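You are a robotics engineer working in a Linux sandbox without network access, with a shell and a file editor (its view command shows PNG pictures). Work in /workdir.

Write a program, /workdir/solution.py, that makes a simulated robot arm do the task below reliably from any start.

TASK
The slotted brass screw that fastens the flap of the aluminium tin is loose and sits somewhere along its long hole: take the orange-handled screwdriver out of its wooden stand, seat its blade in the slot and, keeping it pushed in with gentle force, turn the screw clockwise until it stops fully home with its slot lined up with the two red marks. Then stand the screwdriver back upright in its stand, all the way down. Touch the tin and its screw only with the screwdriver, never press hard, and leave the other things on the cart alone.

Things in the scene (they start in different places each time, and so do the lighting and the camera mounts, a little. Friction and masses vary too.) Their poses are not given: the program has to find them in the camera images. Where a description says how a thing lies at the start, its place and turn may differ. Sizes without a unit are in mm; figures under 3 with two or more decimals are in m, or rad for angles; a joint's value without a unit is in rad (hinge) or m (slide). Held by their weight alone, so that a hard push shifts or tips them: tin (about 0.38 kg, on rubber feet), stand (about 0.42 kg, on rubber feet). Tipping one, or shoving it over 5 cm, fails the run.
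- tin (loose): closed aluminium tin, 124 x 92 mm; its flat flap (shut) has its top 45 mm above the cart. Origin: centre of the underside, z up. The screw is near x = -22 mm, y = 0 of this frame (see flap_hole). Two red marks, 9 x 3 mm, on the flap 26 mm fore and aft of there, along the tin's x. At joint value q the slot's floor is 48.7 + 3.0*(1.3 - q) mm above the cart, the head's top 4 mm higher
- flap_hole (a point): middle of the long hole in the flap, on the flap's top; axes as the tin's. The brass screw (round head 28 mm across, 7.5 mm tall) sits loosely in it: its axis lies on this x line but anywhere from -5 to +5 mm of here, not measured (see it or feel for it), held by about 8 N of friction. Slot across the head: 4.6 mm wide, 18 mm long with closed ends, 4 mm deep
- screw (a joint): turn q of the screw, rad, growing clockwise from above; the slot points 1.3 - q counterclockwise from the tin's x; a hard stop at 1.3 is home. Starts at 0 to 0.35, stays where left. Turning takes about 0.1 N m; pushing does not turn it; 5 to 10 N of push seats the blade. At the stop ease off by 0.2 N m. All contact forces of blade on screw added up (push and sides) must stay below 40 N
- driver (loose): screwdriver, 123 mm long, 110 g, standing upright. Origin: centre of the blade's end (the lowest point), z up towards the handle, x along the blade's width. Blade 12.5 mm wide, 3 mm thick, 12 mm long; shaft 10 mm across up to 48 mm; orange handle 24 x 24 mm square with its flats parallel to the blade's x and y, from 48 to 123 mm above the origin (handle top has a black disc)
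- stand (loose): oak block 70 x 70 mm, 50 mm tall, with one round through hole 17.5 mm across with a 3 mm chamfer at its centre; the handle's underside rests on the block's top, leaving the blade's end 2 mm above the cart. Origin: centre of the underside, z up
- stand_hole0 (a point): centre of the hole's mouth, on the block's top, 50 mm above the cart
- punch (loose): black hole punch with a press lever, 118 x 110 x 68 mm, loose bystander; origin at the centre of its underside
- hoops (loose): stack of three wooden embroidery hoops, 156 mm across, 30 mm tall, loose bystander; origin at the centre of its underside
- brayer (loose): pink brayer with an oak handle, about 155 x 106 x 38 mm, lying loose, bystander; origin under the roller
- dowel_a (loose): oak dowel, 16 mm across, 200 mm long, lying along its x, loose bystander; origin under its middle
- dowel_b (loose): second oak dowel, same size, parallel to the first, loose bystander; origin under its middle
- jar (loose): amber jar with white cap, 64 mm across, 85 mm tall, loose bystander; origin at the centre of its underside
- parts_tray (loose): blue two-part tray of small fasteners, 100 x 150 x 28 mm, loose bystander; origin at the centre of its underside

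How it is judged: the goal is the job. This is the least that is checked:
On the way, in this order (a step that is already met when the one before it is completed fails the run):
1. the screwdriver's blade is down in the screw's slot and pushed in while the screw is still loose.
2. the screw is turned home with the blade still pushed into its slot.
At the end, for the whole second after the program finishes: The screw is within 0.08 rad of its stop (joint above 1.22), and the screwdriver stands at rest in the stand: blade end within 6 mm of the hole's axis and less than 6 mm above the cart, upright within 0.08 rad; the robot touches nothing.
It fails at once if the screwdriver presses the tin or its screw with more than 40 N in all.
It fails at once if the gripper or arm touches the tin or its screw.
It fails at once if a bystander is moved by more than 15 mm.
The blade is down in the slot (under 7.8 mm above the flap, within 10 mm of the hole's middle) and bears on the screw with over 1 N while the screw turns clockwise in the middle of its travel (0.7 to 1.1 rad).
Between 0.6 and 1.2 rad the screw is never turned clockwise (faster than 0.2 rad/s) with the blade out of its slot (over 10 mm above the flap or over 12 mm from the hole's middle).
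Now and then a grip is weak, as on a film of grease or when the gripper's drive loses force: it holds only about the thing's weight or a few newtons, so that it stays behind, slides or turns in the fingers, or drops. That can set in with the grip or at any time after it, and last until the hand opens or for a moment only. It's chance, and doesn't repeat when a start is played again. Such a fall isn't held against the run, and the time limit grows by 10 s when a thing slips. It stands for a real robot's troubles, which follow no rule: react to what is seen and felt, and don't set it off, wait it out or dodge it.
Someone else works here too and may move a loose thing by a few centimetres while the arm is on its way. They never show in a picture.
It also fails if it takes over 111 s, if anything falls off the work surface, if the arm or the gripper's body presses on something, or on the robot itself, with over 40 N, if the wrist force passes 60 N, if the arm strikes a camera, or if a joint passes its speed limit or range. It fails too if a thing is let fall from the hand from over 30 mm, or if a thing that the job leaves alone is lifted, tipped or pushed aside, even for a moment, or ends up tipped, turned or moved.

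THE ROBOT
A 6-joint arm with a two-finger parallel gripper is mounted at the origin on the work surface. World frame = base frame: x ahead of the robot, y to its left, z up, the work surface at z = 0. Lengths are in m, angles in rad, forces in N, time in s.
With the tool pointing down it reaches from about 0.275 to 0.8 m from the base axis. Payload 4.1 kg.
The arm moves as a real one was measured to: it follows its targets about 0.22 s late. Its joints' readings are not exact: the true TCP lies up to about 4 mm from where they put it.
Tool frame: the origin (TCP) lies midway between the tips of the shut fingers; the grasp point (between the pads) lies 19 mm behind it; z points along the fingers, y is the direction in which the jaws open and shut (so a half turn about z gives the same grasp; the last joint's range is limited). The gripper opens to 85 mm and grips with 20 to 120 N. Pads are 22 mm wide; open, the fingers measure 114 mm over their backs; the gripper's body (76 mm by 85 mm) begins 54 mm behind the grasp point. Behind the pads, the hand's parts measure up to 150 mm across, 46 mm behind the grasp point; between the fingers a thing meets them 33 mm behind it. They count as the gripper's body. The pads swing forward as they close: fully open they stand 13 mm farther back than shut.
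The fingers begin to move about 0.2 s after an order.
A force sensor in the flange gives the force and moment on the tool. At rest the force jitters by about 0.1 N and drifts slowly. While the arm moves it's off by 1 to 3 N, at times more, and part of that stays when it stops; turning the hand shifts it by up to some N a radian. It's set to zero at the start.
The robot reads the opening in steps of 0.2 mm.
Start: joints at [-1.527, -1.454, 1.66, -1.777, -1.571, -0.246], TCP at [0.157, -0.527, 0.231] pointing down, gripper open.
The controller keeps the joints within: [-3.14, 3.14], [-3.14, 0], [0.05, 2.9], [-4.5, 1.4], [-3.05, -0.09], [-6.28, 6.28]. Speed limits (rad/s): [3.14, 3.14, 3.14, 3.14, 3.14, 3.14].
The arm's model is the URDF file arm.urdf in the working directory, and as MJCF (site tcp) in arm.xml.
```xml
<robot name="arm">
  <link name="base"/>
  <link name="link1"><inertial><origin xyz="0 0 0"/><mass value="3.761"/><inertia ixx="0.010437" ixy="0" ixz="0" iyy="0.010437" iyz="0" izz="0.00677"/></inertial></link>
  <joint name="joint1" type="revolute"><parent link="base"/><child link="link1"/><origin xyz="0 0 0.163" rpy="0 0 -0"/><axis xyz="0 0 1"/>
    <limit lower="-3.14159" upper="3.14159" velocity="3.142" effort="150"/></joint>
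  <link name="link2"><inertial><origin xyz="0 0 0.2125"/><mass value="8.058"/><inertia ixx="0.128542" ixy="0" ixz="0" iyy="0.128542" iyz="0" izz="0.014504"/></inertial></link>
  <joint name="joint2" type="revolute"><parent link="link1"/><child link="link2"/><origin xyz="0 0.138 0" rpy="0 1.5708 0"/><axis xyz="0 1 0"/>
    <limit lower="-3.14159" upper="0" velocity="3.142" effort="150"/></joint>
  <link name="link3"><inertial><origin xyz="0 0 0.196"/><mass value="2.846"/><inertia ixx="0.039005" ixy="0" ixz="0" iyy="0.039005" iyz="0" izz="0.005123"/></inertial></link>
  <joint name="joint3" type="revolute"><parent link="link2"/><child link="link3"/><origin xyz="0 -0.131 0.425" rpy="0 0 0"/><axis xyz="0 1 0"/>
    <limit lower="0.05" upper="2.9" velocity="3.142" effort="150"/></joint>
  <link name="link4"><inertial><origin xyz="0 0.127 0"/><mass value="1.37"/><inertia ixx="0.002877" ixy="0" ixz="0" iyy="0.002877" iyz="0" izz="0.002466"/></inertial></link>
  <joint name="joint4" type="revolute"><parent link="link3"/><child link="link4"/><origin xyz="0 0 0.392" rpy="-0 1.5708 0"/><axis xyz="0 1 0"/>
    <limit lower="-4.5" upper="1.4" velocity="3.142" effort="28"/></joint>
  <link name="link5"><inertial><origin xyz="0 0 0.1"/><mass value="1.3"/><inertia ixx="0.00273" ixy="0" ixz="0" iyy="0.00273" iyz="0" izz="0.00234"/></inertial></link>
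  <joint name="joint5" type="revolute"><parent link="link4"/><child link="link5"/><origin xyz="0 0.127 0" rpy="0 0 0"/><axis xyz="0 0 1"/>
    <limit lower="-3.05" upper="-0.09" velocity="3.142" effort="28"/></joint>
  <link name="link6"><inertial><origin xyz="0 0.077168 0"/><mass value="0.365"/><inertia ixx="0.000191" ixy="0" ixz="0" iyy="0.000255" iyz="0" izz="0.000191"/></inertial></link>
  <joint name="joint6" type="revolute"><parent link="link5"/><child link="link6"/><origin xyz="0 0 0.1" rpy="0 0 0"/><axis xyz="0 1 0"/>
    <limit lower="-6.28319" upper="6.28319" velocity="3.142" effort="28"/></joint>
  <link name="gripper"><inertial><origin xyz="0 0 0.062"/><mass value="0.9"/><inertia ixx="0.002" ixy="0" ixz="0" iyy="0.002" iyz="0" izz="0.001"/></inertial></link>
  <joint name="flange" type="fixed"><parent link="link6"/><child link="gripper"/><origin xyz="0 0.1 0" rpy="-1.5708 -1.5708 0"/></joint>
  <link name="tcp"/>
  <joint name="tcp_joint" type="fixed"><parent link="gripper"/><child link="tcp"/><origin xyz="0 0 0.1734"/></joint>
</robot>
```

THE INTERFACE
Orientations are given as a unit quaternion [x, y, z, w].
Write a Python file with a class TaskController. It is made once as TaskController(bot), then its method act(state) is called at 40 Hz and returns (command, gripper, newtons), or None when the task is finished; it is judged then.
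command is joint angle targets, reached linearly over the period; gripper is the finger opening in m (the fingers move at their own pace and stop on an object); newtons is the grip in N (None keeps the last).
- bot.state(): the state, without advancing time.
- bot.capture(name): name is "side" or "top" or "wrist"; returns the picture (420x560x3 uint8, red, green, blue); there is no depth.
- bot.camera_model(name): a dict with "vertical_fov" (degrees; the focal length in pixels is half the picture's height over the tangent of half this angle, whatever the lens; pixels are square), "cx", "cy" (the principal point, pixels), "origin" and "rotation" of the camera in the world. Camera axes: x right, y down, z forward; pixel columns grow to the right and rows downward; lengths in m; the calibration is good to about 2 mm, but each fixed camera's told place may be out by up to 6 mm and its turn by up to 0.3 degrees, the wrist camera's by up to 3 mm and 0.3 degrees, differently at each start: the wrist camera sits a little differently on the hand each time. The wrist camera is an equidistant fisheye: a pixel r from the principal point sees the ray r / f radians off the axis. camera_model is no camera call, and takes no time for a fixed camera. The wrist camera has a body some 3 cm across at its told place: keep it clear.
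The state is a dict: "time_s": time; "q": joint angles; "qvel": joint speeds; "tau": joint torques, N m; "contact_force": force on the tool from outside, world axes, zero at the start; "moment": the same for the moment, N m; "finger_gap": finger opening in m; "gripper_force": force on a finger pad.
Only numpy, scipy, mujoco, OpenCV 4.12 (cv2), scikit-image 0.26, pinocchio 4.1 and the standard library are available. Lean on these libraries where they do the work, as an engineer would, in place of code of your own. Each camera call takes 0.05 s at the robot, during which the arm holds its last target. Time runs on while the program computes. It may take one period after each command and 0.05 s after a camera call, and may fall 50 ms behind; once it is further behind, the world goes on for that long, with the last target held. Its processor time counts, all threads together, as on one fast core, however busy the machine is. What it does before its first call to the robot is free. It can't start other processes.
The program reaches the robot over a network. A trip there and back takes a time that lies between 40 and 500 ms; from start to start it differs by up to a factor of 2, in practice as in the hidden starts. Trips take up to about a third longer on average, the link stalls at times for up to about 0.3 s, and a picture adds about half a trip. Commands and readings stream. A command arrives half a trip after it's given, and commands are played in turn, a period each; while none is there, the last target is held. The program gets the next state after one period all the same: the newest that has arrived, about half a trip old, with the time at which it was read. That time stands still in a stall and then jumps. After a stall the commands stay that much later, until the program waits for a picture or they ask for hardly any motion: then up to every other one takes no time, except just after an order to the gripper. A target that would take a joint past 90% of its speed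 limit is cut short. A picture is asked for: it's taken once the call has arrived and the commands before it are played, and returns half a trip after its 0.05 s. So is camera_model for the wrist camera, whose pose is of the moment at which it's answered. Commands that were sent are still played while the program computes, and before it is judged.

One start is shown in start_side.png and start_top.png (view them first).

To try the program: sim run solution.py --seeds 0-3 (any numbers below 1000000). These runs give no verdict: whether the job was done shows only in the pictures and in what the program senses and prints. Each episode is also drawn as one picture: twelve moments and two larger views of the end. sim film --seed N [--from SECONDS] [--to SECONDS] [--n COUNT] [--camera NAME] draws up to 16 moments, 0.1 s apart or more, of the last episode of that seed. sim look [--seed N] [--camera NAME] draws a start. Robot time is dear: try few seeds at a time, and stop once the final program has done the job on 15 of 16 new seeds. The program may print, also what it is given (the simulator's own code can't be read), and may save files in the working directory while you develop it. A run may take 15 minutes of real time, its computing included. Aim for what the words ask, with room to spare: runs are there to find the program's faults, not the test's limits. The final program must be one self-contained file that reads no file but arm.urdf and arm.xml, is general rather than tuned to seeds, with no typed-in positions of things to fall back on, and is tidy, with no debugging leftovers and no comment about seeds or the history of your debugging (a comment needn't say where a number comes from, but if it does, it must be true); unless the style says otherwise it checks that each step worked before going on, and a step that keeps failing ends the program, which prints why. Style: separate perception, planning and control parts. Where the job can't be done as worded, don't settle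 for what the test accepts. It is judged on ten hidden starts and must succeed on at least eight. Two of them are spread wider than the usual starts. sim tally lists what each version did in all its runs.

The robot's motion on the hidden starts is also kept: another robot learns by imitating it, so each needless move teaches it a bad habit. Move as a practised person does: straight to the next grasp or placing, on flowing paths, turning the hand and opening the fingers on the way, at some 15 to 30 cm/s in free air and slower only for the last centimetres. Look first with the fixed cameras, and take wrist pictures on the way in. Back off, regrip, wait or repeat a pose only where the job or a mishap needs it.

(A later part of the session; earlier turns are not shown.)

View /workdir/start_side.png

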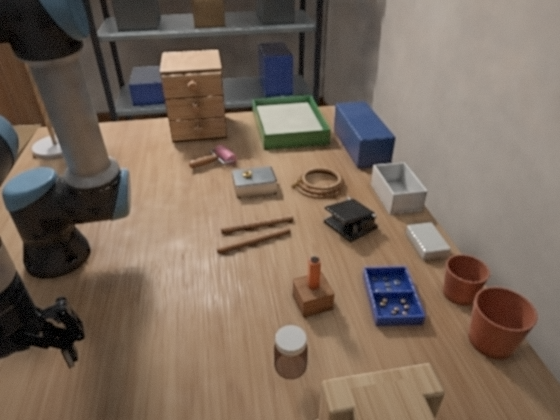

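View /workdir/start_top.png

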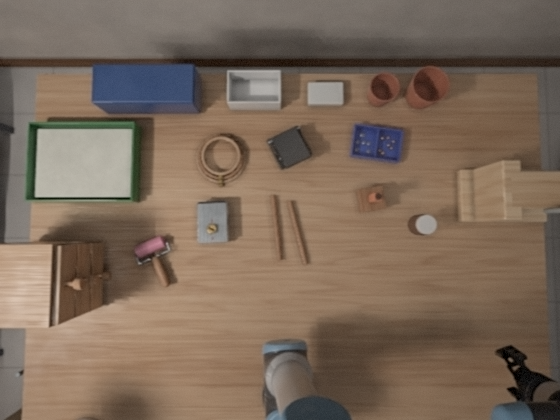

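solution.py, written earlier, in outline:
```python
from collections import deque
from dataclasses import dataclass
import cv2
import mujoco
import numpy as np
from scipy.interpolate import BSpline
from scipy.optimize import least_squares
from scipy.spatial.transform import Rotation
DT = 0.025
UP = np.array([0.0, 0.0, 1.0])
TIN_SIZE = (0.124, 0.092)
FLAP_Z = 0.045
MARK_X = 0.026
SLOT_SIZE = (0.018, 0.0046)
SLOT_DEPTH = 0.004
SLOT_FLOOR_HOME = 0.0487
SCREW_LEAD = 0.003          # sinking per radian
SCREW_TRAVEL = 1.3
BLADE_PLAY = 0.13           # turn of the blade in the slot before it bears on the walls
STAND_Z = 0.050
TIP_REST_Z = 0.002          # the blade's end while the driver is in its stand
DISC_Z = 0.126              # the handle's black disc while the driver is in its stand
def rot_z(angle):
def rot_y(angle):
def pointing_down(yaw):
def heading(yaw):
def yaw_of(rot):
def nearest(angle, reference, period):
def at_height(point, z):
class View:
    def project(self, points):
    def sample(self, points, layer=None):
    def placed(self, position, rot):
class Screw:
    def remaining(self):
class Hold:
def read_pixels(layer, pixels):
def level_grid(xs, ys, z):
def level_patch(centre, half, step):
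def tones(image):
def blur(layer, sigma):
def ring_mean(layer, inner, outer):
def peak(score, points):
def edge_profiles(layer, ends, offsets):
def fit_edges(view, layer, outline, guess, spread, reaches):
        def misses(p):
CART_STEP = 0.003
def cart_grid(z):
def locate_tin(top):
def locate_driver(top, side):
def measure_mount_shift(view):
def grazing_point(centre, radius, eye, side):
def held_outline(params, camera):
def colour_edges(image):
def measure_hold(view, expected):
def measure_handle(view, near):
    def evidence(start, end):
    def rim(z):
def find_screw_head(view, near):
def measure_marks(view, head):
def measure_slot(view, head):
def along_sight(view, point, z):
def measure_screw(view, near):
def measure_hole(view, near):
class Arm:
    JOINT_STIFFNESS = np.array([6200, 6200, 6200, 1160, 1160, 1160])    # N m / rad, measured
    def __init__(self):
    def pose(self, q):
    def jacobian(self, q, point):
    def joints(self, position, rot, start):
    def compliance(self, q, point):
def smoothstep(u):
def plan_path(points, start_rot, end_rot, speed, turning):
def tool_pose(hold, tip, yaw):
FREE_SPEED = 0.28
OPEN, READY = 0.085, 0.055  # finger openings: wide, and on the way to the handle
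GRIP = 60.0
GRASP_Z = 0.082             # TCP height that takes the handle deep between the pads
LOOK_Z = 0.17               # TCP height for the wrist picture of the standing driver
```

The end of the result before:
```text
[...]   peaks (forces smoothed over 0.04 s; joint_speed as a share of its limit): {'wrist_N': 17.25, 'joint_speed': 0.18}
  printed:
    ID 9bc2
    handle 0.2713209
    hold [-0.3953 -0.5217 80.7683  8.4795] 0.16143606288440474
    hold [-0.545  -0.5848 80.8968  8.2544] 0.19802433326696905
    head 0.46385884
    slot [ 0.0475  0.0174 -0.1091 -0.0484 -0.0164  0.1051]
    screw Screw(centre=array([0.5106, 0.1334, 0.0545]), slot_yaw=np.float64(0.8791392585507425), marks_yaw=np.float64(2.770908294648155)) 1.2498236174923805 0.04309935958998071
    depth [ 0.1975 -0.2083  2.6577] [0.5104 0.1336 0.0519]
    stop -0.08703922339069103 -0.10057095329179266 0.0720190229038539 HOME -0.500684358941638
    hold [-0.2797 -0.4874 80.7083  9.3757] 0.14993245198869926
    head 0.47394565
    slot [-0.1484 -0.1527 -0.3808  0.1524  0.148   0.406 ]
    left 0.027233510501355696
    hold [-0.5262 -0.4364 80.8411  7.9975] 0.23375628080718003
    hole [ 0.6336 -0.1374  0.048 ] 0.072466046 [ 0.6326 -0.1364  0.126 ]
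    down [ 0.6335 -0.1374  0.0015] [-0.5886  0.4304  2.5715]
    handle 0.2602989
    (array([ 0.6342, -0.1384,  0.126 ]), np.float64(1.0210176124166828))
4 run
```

```bash
cd /workdir; cat > dev/show.py <<'E'
import sys,pickle,cv2,numpy as np
rows=[]
for i in sys.argv[1:]:
    d=pickle.load(open(f'data/r_{i}.pkl','rb')); P=[p[1][90:370,120:380] for p in d['pics'] if p[0]=='wrist'][1:]
    for k in range(0,len(P),6):
        r=P[k:k+6]; rows.append(np.hstack(r+[P[0]*0]*(6-len(r))))
cv2.imwrite('data/m2.png',cv2.resize(np.vstack(rows)[...,::-1],None,fx=1.25,fy=1.25,interpolation=cv2.INTER_CUBIC))
E
cat > dev/log.py <<'E'
import sys,pickle; sys.path.insert(0,'.')
from solution import *
np.set_printoptions(precision=2,suppress=True,linewidth=190)
d=pickle.load(open(f'data/r_{sys.argv[1]}.pkl','rb')); arm=Arm(); t0,t1,st=float(sys.argv[2]),float(sys.argv[3]),int(sys.argv[4])
for l in d['log'][::st]:
    if t0<=l['time_s']<=t1:
        p,R=arm.pose(l['q']); pc,Rc=arm.pose(l['cmd']); w=np.r_[l['contact_force'],l['moment']]-l['zero']
        print('%.2f'%l['time_s'],p*1e3,(pc-p)*1e3,'yaw %.3f %.3f tau %.3f'%(yaw_of(R),yaw_of(Rc),l['tau'][5]),np.array([-w[4]/.353,w[3]/.353,w[2]]),'gap %.1f F %.1f'%(l['finger_gap']*1e3,l['gripper_force']),'/'.join(l['where'][1:3]))
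E
python3 dev/show.py ced5 ab4e 4bf7 9bc2; python3 dev/log.py ab4e 11.5 25 5; python3 dev/log.py 9bc2 13.5 24 6
```

View /workdir/data/m2.png

```text
11.52 [ 609.44 -206.43  179.41] [-3.65 -0.88 -3.74] yaw 1.343 1.305 tau 0.006 [-0.1   0.28 -0.17] gap 23.4 F 58.7 drive_screw/move
11.62 [ 609.45 -206.46  179.42] [-12.62  -2.82 -15.18] yaw 1.344 1.248 tau 0.001 [-0.11  0.26 -0.2 ] gap 23.4 F 58.7 drive_screw/move
11.75 [ 609.4  -206.49  179.36] [-19.59  -4.33 -30.52] yaw 1.342 1.198 tau 0.104 [-0.04  0.3  -0.2 ] gap 23.4 F 58.7 drive_screw/move
11.89 [ 607.99 -206.81  177.86] [-19.5   -4.3  -38.03] yaw 1.327 1.183 tau 0.256 [0.04 0.31 0.66] gap 23.4 F 58.7 drive_screw/move
12.02 [ 603.12 -207.99  171.95] [-14.65  -3.12 -33.26] yaw 1.290 1.183 tau 0.111 [-0.01  0.3   0.85] gap 23.4 F 58.7 drive_screw/feel_down
12.12 [ 597.58 -209.27  163.19] [ -9.11  -1.84 -24.51] yaw 1.252 1.183 tau -0.066 [-0.17  0.25 -0.45] gap 23.4 F 58.7 drive_screw/feel_down
12.27 [ 591.56 -210.51  149.17] [ -3.09  -0.6  -10.49] yaw 1.207 1.183 tau -0.239 [-0.17  0.26 -0.3 ] gap 23.4 F 58.7 drive_screw/feel_down
12.39 [ 589.49 -210.88  142.5 ] [-1.01 -0.24 -3.82] yaw 1.192 1.183 tau -0.113 [-0.13  0.26  0.04] gap 23.4 F 58.7 drive_screw/feel_down
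12.51 [ 588.81 -211.02  140.03] [-0.34 -0.1  -1.45] yaw 1.186 1.183 tau -0.047 [-0.1   0.26  0.03] gap 23.4 F 58.7 drive_screw/feel_down
12.64 [ 588.54 -211.06  139.03] [-0.07 -0.05 -0.94] yaw 1.184 1.183 tau -0.013 [-0.12  0.25  0.04] gap 23.4 F 58.7 drive_screw/feel_down
12.77 [ 588.46 -211.08  138.72] [ 0.01 -0.04 -1.14] yaw 1.183 1.183 tau -0.006 [-0.1   0.28  0.28] gap 23.4 F 58.7 drive_screw/feel_down
12.88 [ 588.44 -211.08  138.59] [ 0.03 -0.03 -1.51] yaw 1.183 1.183 tau 0.002 [-0.09  0.25  0.38] gap 23.4 F 58.7 drive_screw/feel_down
13.01 [ 588.44 -211.09  138.3 ] [ 0.03 -0.03 -1.6 ] yaw 1.183 1.183 tau -0.003 [-0.11  0.28  0.3 ] gap 23.4 F 58.7 drive_screw/feel_down
13.13 [ 588.43 -211.09  137.9 ] [ 0.05 -0.03 -1.6 ] yaw 1.183 1.183 tau -0.002 [-0.06  0.3   0.43] gap 23.4 F 58.7 drive_screw/feel_down
13.27 [ 588.43 -211.08  137.42] [ 0.04 -0.03 -1.6 ] yaw 1.183 1.183 tau -0.004 [-0.07  0.27  0.1 ] gap 23.4 F 58.7 drive_screw/feel_down
13.38 [ 588.43 -211.08  136.98] [ 0.04 -0.03 -1.58] yaw 1.183 1.183 tau -0.002 [-0.11  0.24  0.  ] gap 23.4 F 58.7 drive_screw/feel_down
13.52 [ 588.43 -211.09  136.53] [ 0.04 -0.02 -1.6 ] yaw 1.183 1.183 tau 0.003 [-0.07  0.28  0.06] gap 23.4 F 58.7 drive_screw/feel_down
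13.63 [ 588.43 -211.09  136.12] [ 0.04 -0.03 -1.6 ] yaw 1.183 1.183 tau 0.003 [-0.07  0.28  0.02] gap 23.4 F 58.7 drive_screw/feel_down
13.77 [ 588.43 -211.09  135.67] [ 0.04 -0.02 -1.6 ] yaw 1.183 1.183 tau -0.002 [-0.08  0.26 -0.13] gap 23.4 F 58.7 drive_screw/feel_down
13.88 [ 588.43 -211.08  135.28] [ 0.04 -0.03 -1.6 ] yaw 1.183 1.183 tau -0.006 [-0.1   0.26  0.06] gap 23.4 F 58.7 drive_screw/feel_down
14.01 [ 588.43 -211.09  134.84] [ 0.04 -0.02 -1.59] yaw 1.183 1.183 tau 0.000 [-0.09  0.29 -0.15] gap 23.4 F 58.7 drive_screw/feel_down
14.14 [ 588.43 -211.09  134.37] [ 0.05 -0.03 -1.6 ] yaw 1.183 1.183 tau -0.001 [-0.09  0.27  0.2 ] gap 23.4 F 58.7 drive_screw/feel_down
14.26 [ 588.43 -211.09  133.97] [ 0.04 -0.03 -1.6 ] yaw 1.183 1.183 tau -0.002 [-0.08  0.28 -0.22] gap 23.4 F 58.7 drive_screw/feel_down
14.38 [ 588.43 -211.09  133.51] [ 0.05 -0.03 -1.58] yaw 1.183 1.183 tau -0.002 [-0.06  0.28 -0.3 ] gap 23.4 F 58.7 drive_screw/feel_down
14.51 [ 588.43 -211.09  133.07] [ 0.05 -0.03 -1.59] yaw 1.183 1.183 tau -0.000 [-0.08  0.27 -0.16] gap 23.4 F 58.7 drive_screw/feel_down
14.64 [ 588.43 -211.09  132.61] [ 0.05 -0.03 -1.58] yaw 1.183 1.183 tau 0.000 [-0.09  0.26  0.27] gap 23.4 F 58.7 drive_screw/feel_down
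14.77 [ 588.43 -211.09  132.18] [ 0.04 -0.02 -1.6 ] yaw 1.183 1.183 tau -0.002 [-0.12  0.27  0.28] gap 23.4 F 58.7 drive_screw/feel_down
14.89 [ 588.46 -211.11  131.86] [ 0.01 -0.01 -1.6 ] yaw 1.183 1.183 tau -0.002 [-0.85  0.68  3.14] gap 23.4 F 59.1 drive_screw/feel_down
15.01 [ 588.52 -211.14  131.72] [-0.57  0.37 -0.7 ] yaw 1.183 1.183 tau -0.007 [-1.82  1.18  6.54] gap 23.4 F 59.5 drive_screw/step
15.13 [ 588.58 -211.18  131.57] [-0.65  0.41 -0.52] yaw 1.183 1.183 tau 0.002 [-2.92  1.76 10.25] gap 23.4 F 60.0 drive_screw/step
15.27 [ 588.6  -211.19  131.46] [-0.68  0.42 -0.38] yaw 1.183 1.181 tau 0.000 [-3.34  1.97 12.33] gap 23.4 F 60.4 drive_screw/step
15.39 [ 588.42 -211.06  131.59] [-0.49  0.3  -0.52] yaw 1.183 1.169 tau 0.008 [-1.48  0.94  9.04] gap 23.4 F 59.8 drive_screw/step
15.52 [ 588.31 -211.    131.64] [-0.37  0.23 -0.6 ] yaw 1.183 1.144 tau -0.002 [-0.52  0.46  7.57] gap 23.4 F 59.6 drive_screw/step
15.63 [ 588.26 -210.97  131.67] [-0.31  0.19 -0.64] yaw 1.182 1.106 tau 0.075 [-0.11  0.26  6.88] gap 23.4 F 59.5 drive_screw/step
15.76 [ 588.24 -210.95  131.68] [-0.28  0.15 -0.66] yaw 1.176 1.056 tau 0.138 [0.08 0.16 6.8 ] gap 23.4 F 59.5 drive_screw/step
15.89 [ 588.25 -210.95  131.67] [-0.26  0.12 -0.81] yaw 1.158 1.000 tau 0.169 [0.14 0.2  6.96] gap 23.4 F 59.5 drive_screw/step
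16.02 [ 588.24 -210.93  131.66] [-0.25  0.11 -0.97] yaw 1.130 0.944 tau 0.179 [-0.17  0.46  7.34] gap 23.4 F 59.5 drive_screw/step
16.14 [ 588.22 -210.9   131.64] [-0.29  0.12 -1.11] yaw 1.090 0.887 tau 0.154 [-0.83  1.04  7.59] gap 23.4 F 59.7 drive_screw/step
16.27 [ 588.21 -210.86  131.59] [-0.37  0.17 -1.21] yaw 1.041 0.831 tau 0.015 [-1.78  1.82  9.44] gap 23.4 F 59.9 drive_screw/step
16.39 [ 588.19 -210.8   131.53] [-0.48  0.24 -1.19] yaw 0.989 0.775 tau 0.039 [-2.63  2.49 10.96] gap 23.4 F 60.1 drive_screw/step
16.51 [ 588.19 -210.79  131.46] [-0.53  0.3  -1.16] yaw 0.940 0.719 tau 0.101 [-2.57  2.52 10.91] gap 23.4 F 60.1 drive_screw/step
16.63 [ 588.18 -210.75  131.32] [-0.5   0.28 -1.16] yaw 0.886 0.662 tau 0.084 [-1.92  2.18 10.25] gap 23.4 F 60.1 drive_screw/step
16.77 [ 588.12 -210.69  131.19] [-0.42  0.23 -1.18] yaw 0.827 0.606 tau 0.076 [-1.09  1.71  9.3 ] gap 23.4 F 59.9 drive_screw/step
16.87 [ 588.07 -210.65  131.1 ] [-0.35  0.18 -1.26] yaw 0.782 0.550 tau 0.073 [-0.44  1.26  8.25] gap 23.4 F 59.7 drive_screw/step
17.01 [ 588.04 -210.62  130.96] [-0.31  0.13 -1.3 ] yaw 0.718 0.494 tau 0.073 [0.13 0.77 7.22] gap 23.4 F 59.6 drive_screw/step
17.09 [ 588.04 -210.61  130.86] [-0.29  0.1  -1.38] yaw 0.681 0.437 tau 0.078 [0.3  0.6  6.97] gap 23.4 F 59.5 drive_screw/step
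17.26 [ 588.07 -210.6   130.65] [-0.29  0.09 -1.33] yaw 0.606 0.381 tau 0.073 [0.49 0.44 6.57] gap 23.4 F 59.5 drive_screw/step
17.38 [ 588.08 -210.62  130.5 ] [-0.29  0.09 -1.36] yaw 0.558 0.326 tau 0.018 [0.56 0.43 7.01] gap 23.4 F 59.5 drive_screw/step
17.50 [ 588.11 -210.63  130.36] [-0.29  0.08 -1.35] yaw 0.512 0.276 tau 0.163 [0.62 0.39 7.06] gap 23.4 F 59.5 drive_screw/step
17.63 [ 588.13 -210.65  130.2 ] [-0.28  0.09 -1.32] yaw 0.457 0.235 tau 0.115 [0.7  0.34 6.8 ] gap 23.4 F 59.5 drive_screw/step
17.77 [ 588.16 -210.67  130.02] [-0.29  0.1  -1.23] yaw 0.399 0.202 tau 0.073 [0.74 0.33 7.39] gap 23.4 F 59.5 drive_screw/step
17.89 [ 588.18 -210.69  129.86] [-0.28  0.12 -1.16] yaw 0.345 0.177 tau 0.017 [0.8  0.28 6.39] gap 23.4 F 59.5 drive_screw/step
18.01 [ 588.2  -210.71  129.72] [-0.27  0.14 -1.07] yaw 0.298 0.160 tau -0.009 [0.81 0.21 6.76] gap 23.4 F 59.5 drive_screw/step
18.14 [ 588.23 -210.72  129.58] [-0.27  0.16 -0.97] yaw 0.252 0.151 tau -0.025 [0.83 0.2  6.46] gap 23.4 F 59.5 drive_screw/step
18.27 [ 588.24 -210.74  129.47] [-0.26  0.18 -0.87] yaw 0.216 0.147 tau -0.031 [0.84 0.16 6.95] gap 23.4 F 59.5 drive_screw/step
18.39 [ 588.27 -210.75  129.38] [-0.26  0.19 -0.8 ] yaw 0.188 0.143 tau -0.027 [0.76 0.11 6.59] gap 23.4 F 59.5 drive_screw/step
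18.51 [ 588.29 -210.75  129.32] [-0.26  0.2  -0.76] yaw 0.170 0.140 tau -0.031 [0.72 0.09 6.47] gap 23.4 F 59.5 drive_screw/step
18.64 [ 588.32 -210.76  129.28] [-0.27  0.2  -0.72] yaw 0.157 0.136 tau 0.015 [0.6  0.1  6.44] gap 23.4 F 59.5 drive_screw/step
18.77 [ 588.34 -210.75  129.26] [-0.27  0.2  -0.72] yaw 0.150 0.132 tau 0.051 [0.46 0.07 6.57] gap 23.4 F 59.5 drive_screw/step
18.89 [ 588.35 -210.75  129.23] [-0.28  0.2  -0.7 ] yaw 0.145 0.128 tau 0.063 [0.41 0.07 6.78] gap 23.4 F 59.5 drive_screw/step
18.99 [ 588.37 -210.75  129.23] [-0.29  0.2  -0.71] yaw 0.142 0.125 tau 0.069 [0.35 0.09 6.89] gap 23.4 F 59.5 drive_screw/step
19.12 [ 588.38 -210.75  129.21] [-0.3  0.2 -0.7] yaw 0.138 0.121 tau 0.073 [0.26 0.11 6.96] gap 23.4 F 59.5 drive_screw/step
19.27 [ 588.4  -210.75  129.2 ] [-0.31  0.21 -0.7 ] yaw 0.133 0.117 tau 0.069 [0.21 0.09 6.84] gap 23.4 F 59.5 drive_screw/step
19.39 [ 588.4  -210.76  129.19] [-0.31  0.2  -0.7 ] yaw 0.130 0.113 tau 0.071 [0.21 0.05 7.02] gap 23.4 F 59.5 drive_screw/step
19.51 [ 588.4  -210.76  129.17] [-0.31  0.2  -0.7 ] yaw 0.126 0.110 tau 0.073 [0.15 0.04 7.09] gap 23.4 F 59.5 drive_screw/step
19.64 [ 588.41 -210.75  129.16] [-0.31  0.2  -0.69] yaw 0.122 0.106 tau 0.076 [0.17 0.01 7.05] gap 23.4 F 59.5 drive_screw/step
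19.76 [ 588.41 -210.75  129.15] [-0.31  0.19 -0.69] yaw 0.119 0.102 tau 0.077 [0.12 0.04 7.2 ] gap 23.4 F 59.5 drive_screw/step
19.89 [ 588.42 -210.76  129.13] [-0.32  0.2  -0.69] yaw 0.115 0.098 tau 0.074 [ 0.12 -0.    6.92] gap 23.4 F 59.5 drive_screw/step
20.02 [ 588.42 -210.77  129.12] [-0.31  0.2  -0.69] yaw 0.111 0.095 tau 0.075 [0.14 0.03 6.82] gap 23.4 F 59.5 drive_screw/step
20.14 [ 588.43 -210.77  129.12] [-0.32  0.2  -0.71] yaw 0.107 0.091 tau 0.078 [ 0.09 -0.01  6.73] gap 23.4 F 59.5 drive_screw/step
20.27 [ 588.43 -210.77  129.1 ] [-0.32  0.2  -0.7 ] yaw 0.103 0.087 tau 0.080 [0.11 0.02 6.86] gap 23.4 F 59.5 drive_screw/step
20.38 [ 588.43 -210.77  129.1 ] [-0.31  0.2  -0.7 ] yaw 0.100 0.083 tau 0.076 [0.12 0.04 7.03] gap 23.4 F 59.5 drive_screw/step
20.52 [ 588.43 -210.77  129.08] [-0.32  0.2  -0.7 ] yaw 0.096 0.080 tau 0.070 [0.11 0.03 6.95] gap 23.4 F 59.5 drive_screw/step
20.64 [ 588.43 -210.77  129.07] [-0.32  0.2  -0.69] yaw 0.092 0.076 tau 0.075 [0.11 0.04 7.05] gap 23.4 F 59.5 drive_screw/step
20.77 [ 588.43 -210.77  129.05] [-0.32  0.2  -0.69] yaw 0.088 0.072 tau 0.077 [0.09 0.04 7.01] gap 23.4 F 59.5 drive_screw/step
20.86 [ 588.44 -210.77  129.05] [-0.32  0.2  -0.69] yaw 0.086 0.068 tau 0.073 [0.09 0.03 7.23] gap 23.4 F 59.5 drive_screw/step
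20.99 [ 588.44 -210.78  129.03] [-0.32  0.2  -0.69] yaw 0.082 0.065 tau 0.074 [0.07 0.06 7.15] gap 23.4 F 59.5 drive_screw/step
21.13 [ 588.44 -210.78  129.03] [-0.32  0.2  -0.7 ] yaw 0.077 0.061 tau 0.059 [0.1  0.03 6.84] gap 23.4 F 59.5 drive_screw/step
21.27 [ 588.44 -210.79  129.02] [-0.32  0.2  -0.71] yaw 0.074 0.057 tau 0.080 [0.1  0.02 6.75] gap 23.4 F 59.5 drive_screw/step
21.38 [ 588.44 -210.79  129.  ] [-0.32  0.2  -0.7 ] yaw 0.071 0.053 tau 0.075 [0.11 0.04 6.74] gap 23.4 F 59.5 drive_screw/step
21.52 [ 588.44 -210.79  128.99] [-0.32  0.19 -0.7 ] yaw 0.067 0.050 tau 0.080 [0.12 0.   6.8 ] gap 23.4 F 59.5 drive_screw/step
21.64 [ 588.44 -210.79  128.98] [-0.32  0.2  -0.71] yaw 0.063 0.046 tau 0.072 [0.08 0.01 6.84] gap 23.4 F 59.5 drive_screw/step
21.77 [ 588.45 -210.79  128.97] [-0.32  0.2  -0.71] yaw 0.059 0.042 tau 0.075 [0.11 0.01 7.  ] gap 23.4 F 59.5 drive_screw/step
21.88 [ 588.45 -210.8   128.96] [-0.32  0.2  -0.7 ] yaw 0.056 0.038 tau 0.078 [0.09 0.   6.77] gap 23.4 F 59.5 drive_screw/step
21.98 [ 588.45 -210.8   128.94] [-0.32  0.19 -0.7 ] yaw 0.053 0.035 tau 0.073 [0.07 0.03 6.83] gap 23.4 F 59.5 drive_screw/step
22.13 [ 588.45 -210.8   128.93] [-0.32  0.2  -0.7 ] yaw 0.048 0.031 tau 0.075 [0.11 0.04 6.89] gap 23.4 F 59.5 drive_screw/step
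22.27 [ 588.45 -210.81  128.92] [-0.32  0.2  -0.71] yaw 0.044 0.027 tau 0.075 [0.07 0.03 6.9 ] gap 23.4 F 59.5 drive_screw/step
22.39 [ 588.45 -210.81  128.91] [-0.31  0.2  -0.7 ] yaw 0.041 0.023 tau 0.077 [0.11 0.   6.77] gap 23.4 F 59.5 drive_screw/step
22.52 [ 588.46 -210.81  128.9 ] [-0.32  0.2  -0.7 ] yaw 0.037 0.020 tau 0.074 [0.07 0.03 6.9 ] gap 23.4 F 59.5 drive_screw/step
22.63 [ 588.46 -210.81  128.89] [-0.32  0.2  -0.7 ] yaw 0.033 0.016 tau 0.076 [0.06 0.04 7.12] gap 23.4 F 59.5 drive_screw/step
22.77 [ 588.46 -210.81  128.88] [-0.32  0.2  -0.7 ] yaw 0.029 0.012 tau 0.076 [0.09 0.01 7.1 ] gap 23.4 F 59.5 drive_screw/step
22.88 [ 588.46 -210.82  128.87] [-0.32  0.2  -0.69] yaw 0.026 0.008 tau 0.076 [0.06 0.02 7.14] gap 23.4 F 59.5 drive_screw/step
23.01 [ 588.46 -210.82  128.86] [-0.32  0.2  -0.7 ] yaw 0.022 0.005 tau 0.075 [0.09 0.04 7.05] gap 23.4 F 59.5 drive_screw/step
23.14 [ 588.46 -210.82  128.84] [-0.32  0.19 -0.69] yaw 0.018 0.001 tau 0.070 [0.08 0.03 7.08] gap 23.4 F 59.5 drive_screw/step
23.27 [ 588.46 -210.82  128.84] [-0.15  0.12 -0.23] yaw 0.014 0.036 tau 0.078 [0.08 0.03 6.97] gap 23.4 F 59.5 drive_screw/step
23.38 [ 588.46 -210.82  128.83] [0.06 0.02 0.35] yaw 0.011 0.073 tau 0.072 [0.1  0.   6.82] gap 23.4 F 59.5 drive_screw/step
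23.51 [ 588.47 -210.83  128.81] [ 0.14 -0.03  1.04] yaw 0.007 0.078 tau 0.073 [0.09 0.01 7.02] gap 23.4 F 59.5 drive_screw/move
23.62 [ 588.47 -210.83  128.82] [ 0.14 -0.03  7.96] yaw 0.008 0.078 tau -0.111 [0.11 0.01 6.55] gap 23.4 F 59.5 drive_screw/move
23.75 [ 588.49 -210.81  128.91] [ 0.12 -0.04 23.86] yaw 0.024 0.078 tau -0.135 [ 0.19 -0.14  4.16] gap 23.4 F 59.2 drive_screw/move
23.88 [ 588.52 -210.81  129.06] [ 0.09 -0.05 40.82] yaw 0.052 0.078 tau 0.206 [ 0.51 -0.1   1.15] gap 23.4 F 58.9 drive_screw/move
24.02 [ 588.41 -210.8   130.07] [ 0.19 -0.05 48.69] yaw 0.069 0.078 tau 0.130 [ 0.16 -0.5  -1.7 ] gap 23.4 F 58.8 drive_screw/move
24.14 [ 588.45 -210.78  136.12] [ 0.16 -0.07 43.76] yaw 0.075 0.078 tau 0.054 [-0.06  0.2  -1.36] gap 23.4 F 58.9 drive_screw/look
24.26 [ 588.6  -210.85  147.62] [ 0.01 -0.   32.25] yaw 0.077 0.078 tau 0.018 [-0.07  0.17 -0.98] gap 23.4 F 58.9 drive_screw/look
24.39 [ 588.79 -210.96  163.  ] [-0.18  0.11 16.87] yaw 0.078 0.078 tau -0.000 [-0.04  0.14 -0.41] gap 23.4 F 58.9 drive_screw/look
24.92 [ 588.59 -210.84  179.58] [-0.02  0.11  0.29] yaw 0.078 0.078 tau 0.001 [-0.08  0.19 -0.51] gap 23.4 F 58.9 return_driver/move
13.63 [511.69 134.19 132.38] [-0.62  0.05 -0.3 ] yaw 0.879 0.872 tau -0.005 [-2.16  0.13 10.45] gap 23.4 F 59.9 drive_screw/step
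13.78 [511.49 134.2  132.47] [-0.43 -0.05 -0.45] yaw 0.879 0.846 tau 0.002 [-0.54 -0.38  7.58] gap 23.4 F 59.5 drive_screw/step
13.93 [511.42 134.2  132.51] [-0.35 -0.14 -0.52] yaw 0.877 0.803 tau 0.090 [ 0.06 -0.5   6.84] gap 23.4 F 59.4 drive_screw/step
14.08 [511.41 134.16 132.51] [-0.32 -0.19 -0.54] yaw 0.865 0.741 tau 0.151 [ 0.2  -0.44  6.97] gap 23.4 F 59.4 drive_screw/step
14.23 [511.39 134.16 132.5 ] [-0.3  -0.24 -0.72] yaw 0.837 0.674 tau 0.181 [-0.11  0.18  7.66] gap 23.4 F 59.4 drive_screw/step
14.39 [511.35 134.19 132.48] [-0.34 -0.21 -0.9 ] yaw 0.790 0.606 tau 0.122 [-0.61  1.12  8.09] gap 23.4 F 59.6 drive_screw/step
14.53 [511.34 134.25 132.43] [-0.42 -0.12 -1.03] yaw 0.736 0.539 tau 0.101 [-1.27  2.14  9.57] gap 23.4 F 59.8 drive_screw/step
14.68 [511.33 134.35 132.37] [-0.5  -0.04 -1.01] yaw 0.672 0.471 tau 0.077 [-1.89  3.07 11.79] gap 23.4 F 60.0 drive_screw/step
14.83 [511.32 134.4  132.25] [-0.51  0.01 -0.95] yaw 0.606 0.404 tau 0.071 [-1.38  2.58 10.97] gap 23.4 F 60.1 drive_screw/step
14.98 [511.28 134.45 132.1 ] [-0.45 -0.06 -0.97] yaw 0.539 0.336 tau 0.066 [-0.59  1.85  9.8 ] gap 23.4 F 59.9 drive_screw/step
15.13 [511.23 134.5  131.96] [-0.38 -0.14 -1.04] yaw 0.471 0.269 tau 0.073 [0.26 1.16 8.73] gap 23.4 F 59.7 drive_screw/step
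15.28 [511.23 134.49 131.82] [-0.36 -0.19 -1.11] yaw 0.407 0.201 tau 0.073 [0.75 0.71 7.59] gap 23.4 F 59.5 drive_screw/step
15.43 [511.25 134.46 131.64] [-0.35 -0.22 -1.13] yaw 0.340 0.134 tau 0.075 [1.04 0.42 6.79] gap 23.4 F 59.5 drive_screw/step
15.58 [511.29 134.42 131.44] [-0.35 -0.23 -1.13] yaw 0.268 0.066 tau 0.080 [1.24 0.3  6.83] gap 23.4 F 59.4 drive_screw/step
15.74 [511.32 134.36 131.22] [-0.35 -0.22 -1.11] yaw 0.197 -0.001 tau 0.081 [1.42 0.27 6.77] gap 23.4 F 59.4 drive_screw/step
15.88 [511.36 134.29 131.03] [-0.36 -0.22 -1.12] yaw 0.133 -0.069 tau 0.081 [1.54 0.21 7.19] gap 23.4 F 59.5 drive_screw/step
16.02 [511.4  134.23 130.86] [-0.36 -0.22 -1.16] yaw 0.073 -0.136 tau 0.074 [1.63 0.17 6.79] gap 23.4 F 59.5 drive_screw/step
16.18 [511.44 134.17 130.64] [-0.37 -0.22 -1.16] yaw 0.002 -0.204 tau 0.080 [1.69 0.09 6.68] gap 23.4 F 59.5 drive_screw/step
16.33 [511.48 134.09 130.43] [-0.39 -0.21 -1.14] yaw -0.069 -0.271 tau 0.079 [ 1.76 -0.02  6.66] gap 23.4 F 59.5 drive_screw/step
16.48 [511.52 134.02 130.22] [-0.39 -0.2  -1.12] yaw -0.137 -0.330 tau 0.081 [ 1.75 -0.09  6.53] gap 23.4 F 59.5 drive_screw/step
16.64 [511.55 133.94 130.  ] [-0.38 -0.18 -1.04] yaw -0.208 -0.377 tau 0.057 [ 1.74 -0.18  6.68] gap 23.4 F 59.5 drive_screw/step
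16.78 [511.58 133.87 129.82] [-0.36 -0.15 -0.97] yaw -0.269 -0.413 tau 0.007 [ 1.74 -0.26  6.28] gap 23.4 F 59.5 drive_screw/step
16.93 [511.61 133.8  129.66] [-0.34 -0.13 -0.88] yaw -0.324 -0.438 tau -0.018 [ 1.69 -0.36  6.71] gap 23.4 F 59.5 drive_screw/step
17.08 [511.64 133.73 129.5 ] [-0.31 -0.1  -0.77] yaw -0.373 -0.450 tau -0.023 [ 1.55 -0.42  6.46] gap 23.4 F 59.5 drive_screw/step
17.23 [511.67 133.69 129.38] [-0.3  -0.08 -0.67] yaw -0.408 -0.455 tau -0.025 [ 1.38 -0.42  6.72] gap 23.4 F 59.6 drive_screw/step
17.37 [511.71 133.65 129.31] [-0.29 -0.06 -0.61] yaw -0.431 -0.460 tau -0.031 [ 1.18 -0.45  6.64] gap 23.4 F 59.6 drive_screw/step
17.52 [511.75 133.61 129.25] [-0.31 -0.05 -0.58] yaw -0.446 -0.464 tau 0.020 [ 0.97 -0.42  6.69] gap 23.4 F 59.6 drive_screw/step
17.67 [511.78 133.59 129.23] [-0.32 -0.05 -0.57] yaw -0.453 -0.469 tau 0.049 [ 0.72 -0.41  6.8 ] gap 23.4 F 59.6 drive_screw/step
17.83 [511.8  133.57 129.21] [-0.34 -0.04 -0.55] yaw -0.459 -0.473 tau 0.071 [ 0.57 -0.31  7.12] gap 23.4 F 59.6 drive_screw/step
17.98 [511.82 133.56 129.18] [-0.35 -0.04 -0.54] yaw -0.464 -0.478 tau 0.076 [ 0.47 -0.3   7.14] gap 23.4 F 59.6 drive_screw/step
18.13 [511.83 133.54 129.17] [-0.36 -0.03 -0.54] yaw -0.468 -0.482 tau 0.075 [ 0.44 -0.26  7.1 ] gap 23.4 F 59.6 drive_screw/step
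18.27 [511.83 133.53 129.16] [-0.36 -0.03 -0.55] yaw -0.473 -0.487 tau 0.070 [ 0.42 -0.24  7.05] gap 23.4 F 59.6 drive_screw/step
18.43 [511.84 133.52 129.14] [-0.36 -0.03 -0.54] yaw -0.477 -0.491 tau 0.081 [ 0.37 -0.25  7.2 ] gap 23.4 F 59.6 drive_screw/step
18.58 [511.84 133.51 129.13] [-0.36 -0.03 -0.54] yaw -0.482 -0.496 tau 0.073 [ 0.35 -0.23  7.33] gap 23.4 F 59.6 drive_screw/step
18.74 [511.85 133.5  129.12] [-0.37 -0.03 -0.54] yaw -0.487 -0.500 tau 0.076 [ 0.36 -0.22  7.26] gap 23.4 F 59.6 drive_screw/step
18.87 [511.85 133.5  129.11] [-0.36 -0.03 -0.53] yaw -0.490 -0.505 tau 0.073 [ 0.35 -0.22  7.47] gap 23.4 F 59.6 drive_screw/step
19.03 [511.84 133.49 129.09] [-0.36 -0.03 -0.53] yaw -0.495 -0.509 tau 0.075 [ 0.34 -0.21  7.41] gap 23.4 F 59.6 drive_screw/step
19.19 [511.84 133.48 129.08] [-0.36 -0.03 -0.53] yaw -0.500 -0.514 tau 0.084 [ 0.38 -0.19  7.53] gap 23.4 F 59.6 drive_screw/step
19.33 [511.85 133.47 129.07] [-0.36 -0.02 -0.53] yaw -0.504 -0.518 tau 0.079 [ 0.38 -0.2   7.23] gap 23.4 F 59.6 drive_screw/step
19.48 [511.85 133.47 129.06] [-0.36 -0.02 -0.54] yaw -0.509 -0.523 tau 0.077 [ 0.4  -0.19  7.39] gap 23.4 F 59.6 drive_screw/step
19.64 [511.84 133.47 129.04] [-0.36 -0.03 -0.53] yaw -0.514 -0.527 tau 0.070 [ 0.37 -0.19  7.4 ] gap 23.4 F 59.6 drive_screw/step
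19.78 [511.85 133.46 129.03] [-0.37 -0.02 -0.54] yaw -0.518 -0.532 tau 0.081 [ 0.34 -0.22  7.4 ] gap 23.4 F 59.6 drive_screw/step
19.93 [511.84 133.45 129.01] [-0.36 -0.03 -0.53] yaw -0.522 -0.536 tau 0.073 [ 0.36 -0.21  7.51] gap 23.4 F 59.6 drive_screw/step
20.08 [511.85 133.45 129.  ] [-0.36 -0.03 -0.53] yaw -0.527 -0.541 tau 0.078 [ 0.38 -0.22  7.12] gap 23.4 F 59.6 drive_screw/step
20.23 [511.85 133.44 128.99] [-0.37 -0.02 -0.54] yaw -0.531 -0.545 tau 0.080 [ 0.37 -0.2   7.27] gap 23.4 F 59.6 drive_screw/step
20.34 [511.85 133.43 128.98] [-0.37 -0.03 -0.55] yaw -0.535 -0.550 tau 0.074 [ 0.37 -0.21  7.05] gap 23.4 F 59.6 drive_screw/step
20.53 [511.85 133.43 128.96] [-0.37 -0.02 -0.55] yaw -0.540 -0.554 tau 0.057 [ 0.37 -0.17  7.28] gap 23.4 F 59.6 drive_screw/step
20.68 [511.85 133.42 128.95] [-0.37 -0.03 -0.54] yaw -0.545 -0.559 tau 0.077 [ 0.39 -0.21  7.36] gap 23.4 F 59.6 drive_screw/step
20.82 [511.84 133.42 128.93] [-0.36 -0.03 -0.53] yaw -0.549 -0.563 tau 0.079 [ 0.35 -0.22  7.53] gap 23.4 F 59.6 drive_screw/step
20.98 [511.85 133.41 128.92] [-0.37 -0.03 -0.53] yaw -0.553 -0.568 tau 0.076 [ 0.36 -0.22  7.35] gap 23.4 F 59.6 drive_screw/step
21.13 [511.84 133.41 128.9 ] [-0.36 -0.03 -0.53] yaw -0.558 -0.572 tau 0.076 [ 0.4  -0.23  7.53] gap 23.4 F 59.6 drive_screw/step
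21.27 [511.84 133.39 128.89] [-0.36 -0.03 -0.52] yaw -0.562 -0.577 tau 0.074 [ 0.38 -0.2   7.46] gap 23.4 F 59.6 drive_screw/step
21.43 [511.84 133.39 128.88] [-0.37 -0.03 -0.53] yaw -0.567 -0.581 tau 0.073 [ 0.39 -0.2   7.69] gap 23.4 F 59.6 drive_screw/step
21.58 [511.84 133.38 128.87] [-0.36 -0.03 -0.53] yaw -0.571 -0.586 tau 0.070 [ 0.4  -0.19  7.25] gap 23.4 F 59.6 drive_screw/step
21.73 [511.84 133.38 128.86] [-0.36 -0.03 -0.54] yaw -0.576 -0.590 tau 0.075 [ 0.4  -0.2   7.23] gap 23.4 F 59.6 drive_screw/step
21.88 [511.84 133.37 128.84] [-0.36 -0.02 -0.54] yaw -0.580 -0.595 tau 0.074 [ 0.39 -0.19  7.32] gap 23.4 F 59.6 drive_screw/step
22.03 [511.84 133.36 128.83] [-0.37 -0.03 -0.54] yaw -0.585 -0.599 tau 0.073 [ 0.39 -0.25  7.2 ] gap 23.4 F 59.6 drive_screw/step
22.18 [511.84 133.36 128.82] [-0.25 -0.02 -0.32] yaw -0.589 -0.582 tau 0.078 [ 0.4  -0.21  7.49] gap 23.4 F 59.6 drive_screw/step
22.32 [511.84 133.35 128.8 ] [0.08 0.02 0.29] yaw -0.593 -0.539 tau 0.075 [ 0.36 -0.21  7.31] gap 23.4 F 59.6 drive_screw/step
22.48 [511.84 133.35 128.79] [0.23 0.03 1.06] yaw -0.595 -0.528 tau -0.108 [ 0.38 -0.22  7.03] gap 23.4 F 59.6 drive_screw/move
22.62 [511.87 133.37 128.89] [ 0.2   0.01 10.62] yaw -0.579 -0.528 tau -0.129 [ 0.57 -0.18  4.38] gap 23.4 F 59.5 drive_screw/move
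22.77 [511.9  133.38 129.05] [ 0.17 -0.01 31.75] yaw -0.551 -0.528 tau 0.209 [ 0.82 -0.14  0.5 ] gap 23.4 F 58.9 drive_screw/move
22.93 [511.8  133.42 131.73] [ 0.28 -0.05 45.66] yaw -0.534 -0.528 tau 0.101 [ 0.25  0.14 -0.86] gap 23.4 F 58.6 drive_screw/move
23.08 [511.99 133.37 143.27] [ 0.08  0.   37.62] yaw -0.529 -0.528 tau 0.029 [ 0.14 -0.26 -0.63] gap 23.4 F 58.7 drive_screw/move
23.23 [512.29 133.37 160.93] [-0.22  0.   19.96] yaw -0.528 -0.528 tau 0.011 [ 0.16 -0.27 -0.21] gap 23.4 F 58.7 drive_screw/look
23.38 [512.3  133.39 173.88] [-0.23 -0.01  7.01] yaw -0.528 -0.528 tau -0.004 [ 0.11 -0.25 -0.15] gap 23.4 F 58.7 drive_screw/look
23.88 [512.03 133.37 180.7 ] [ 0.43 -0.91  0.19] yaw -0.528 -0.528 tau -0.001 [ 0.12 -0.24 -0.16] gap 23.4 F 58.7 return_driver/move
```

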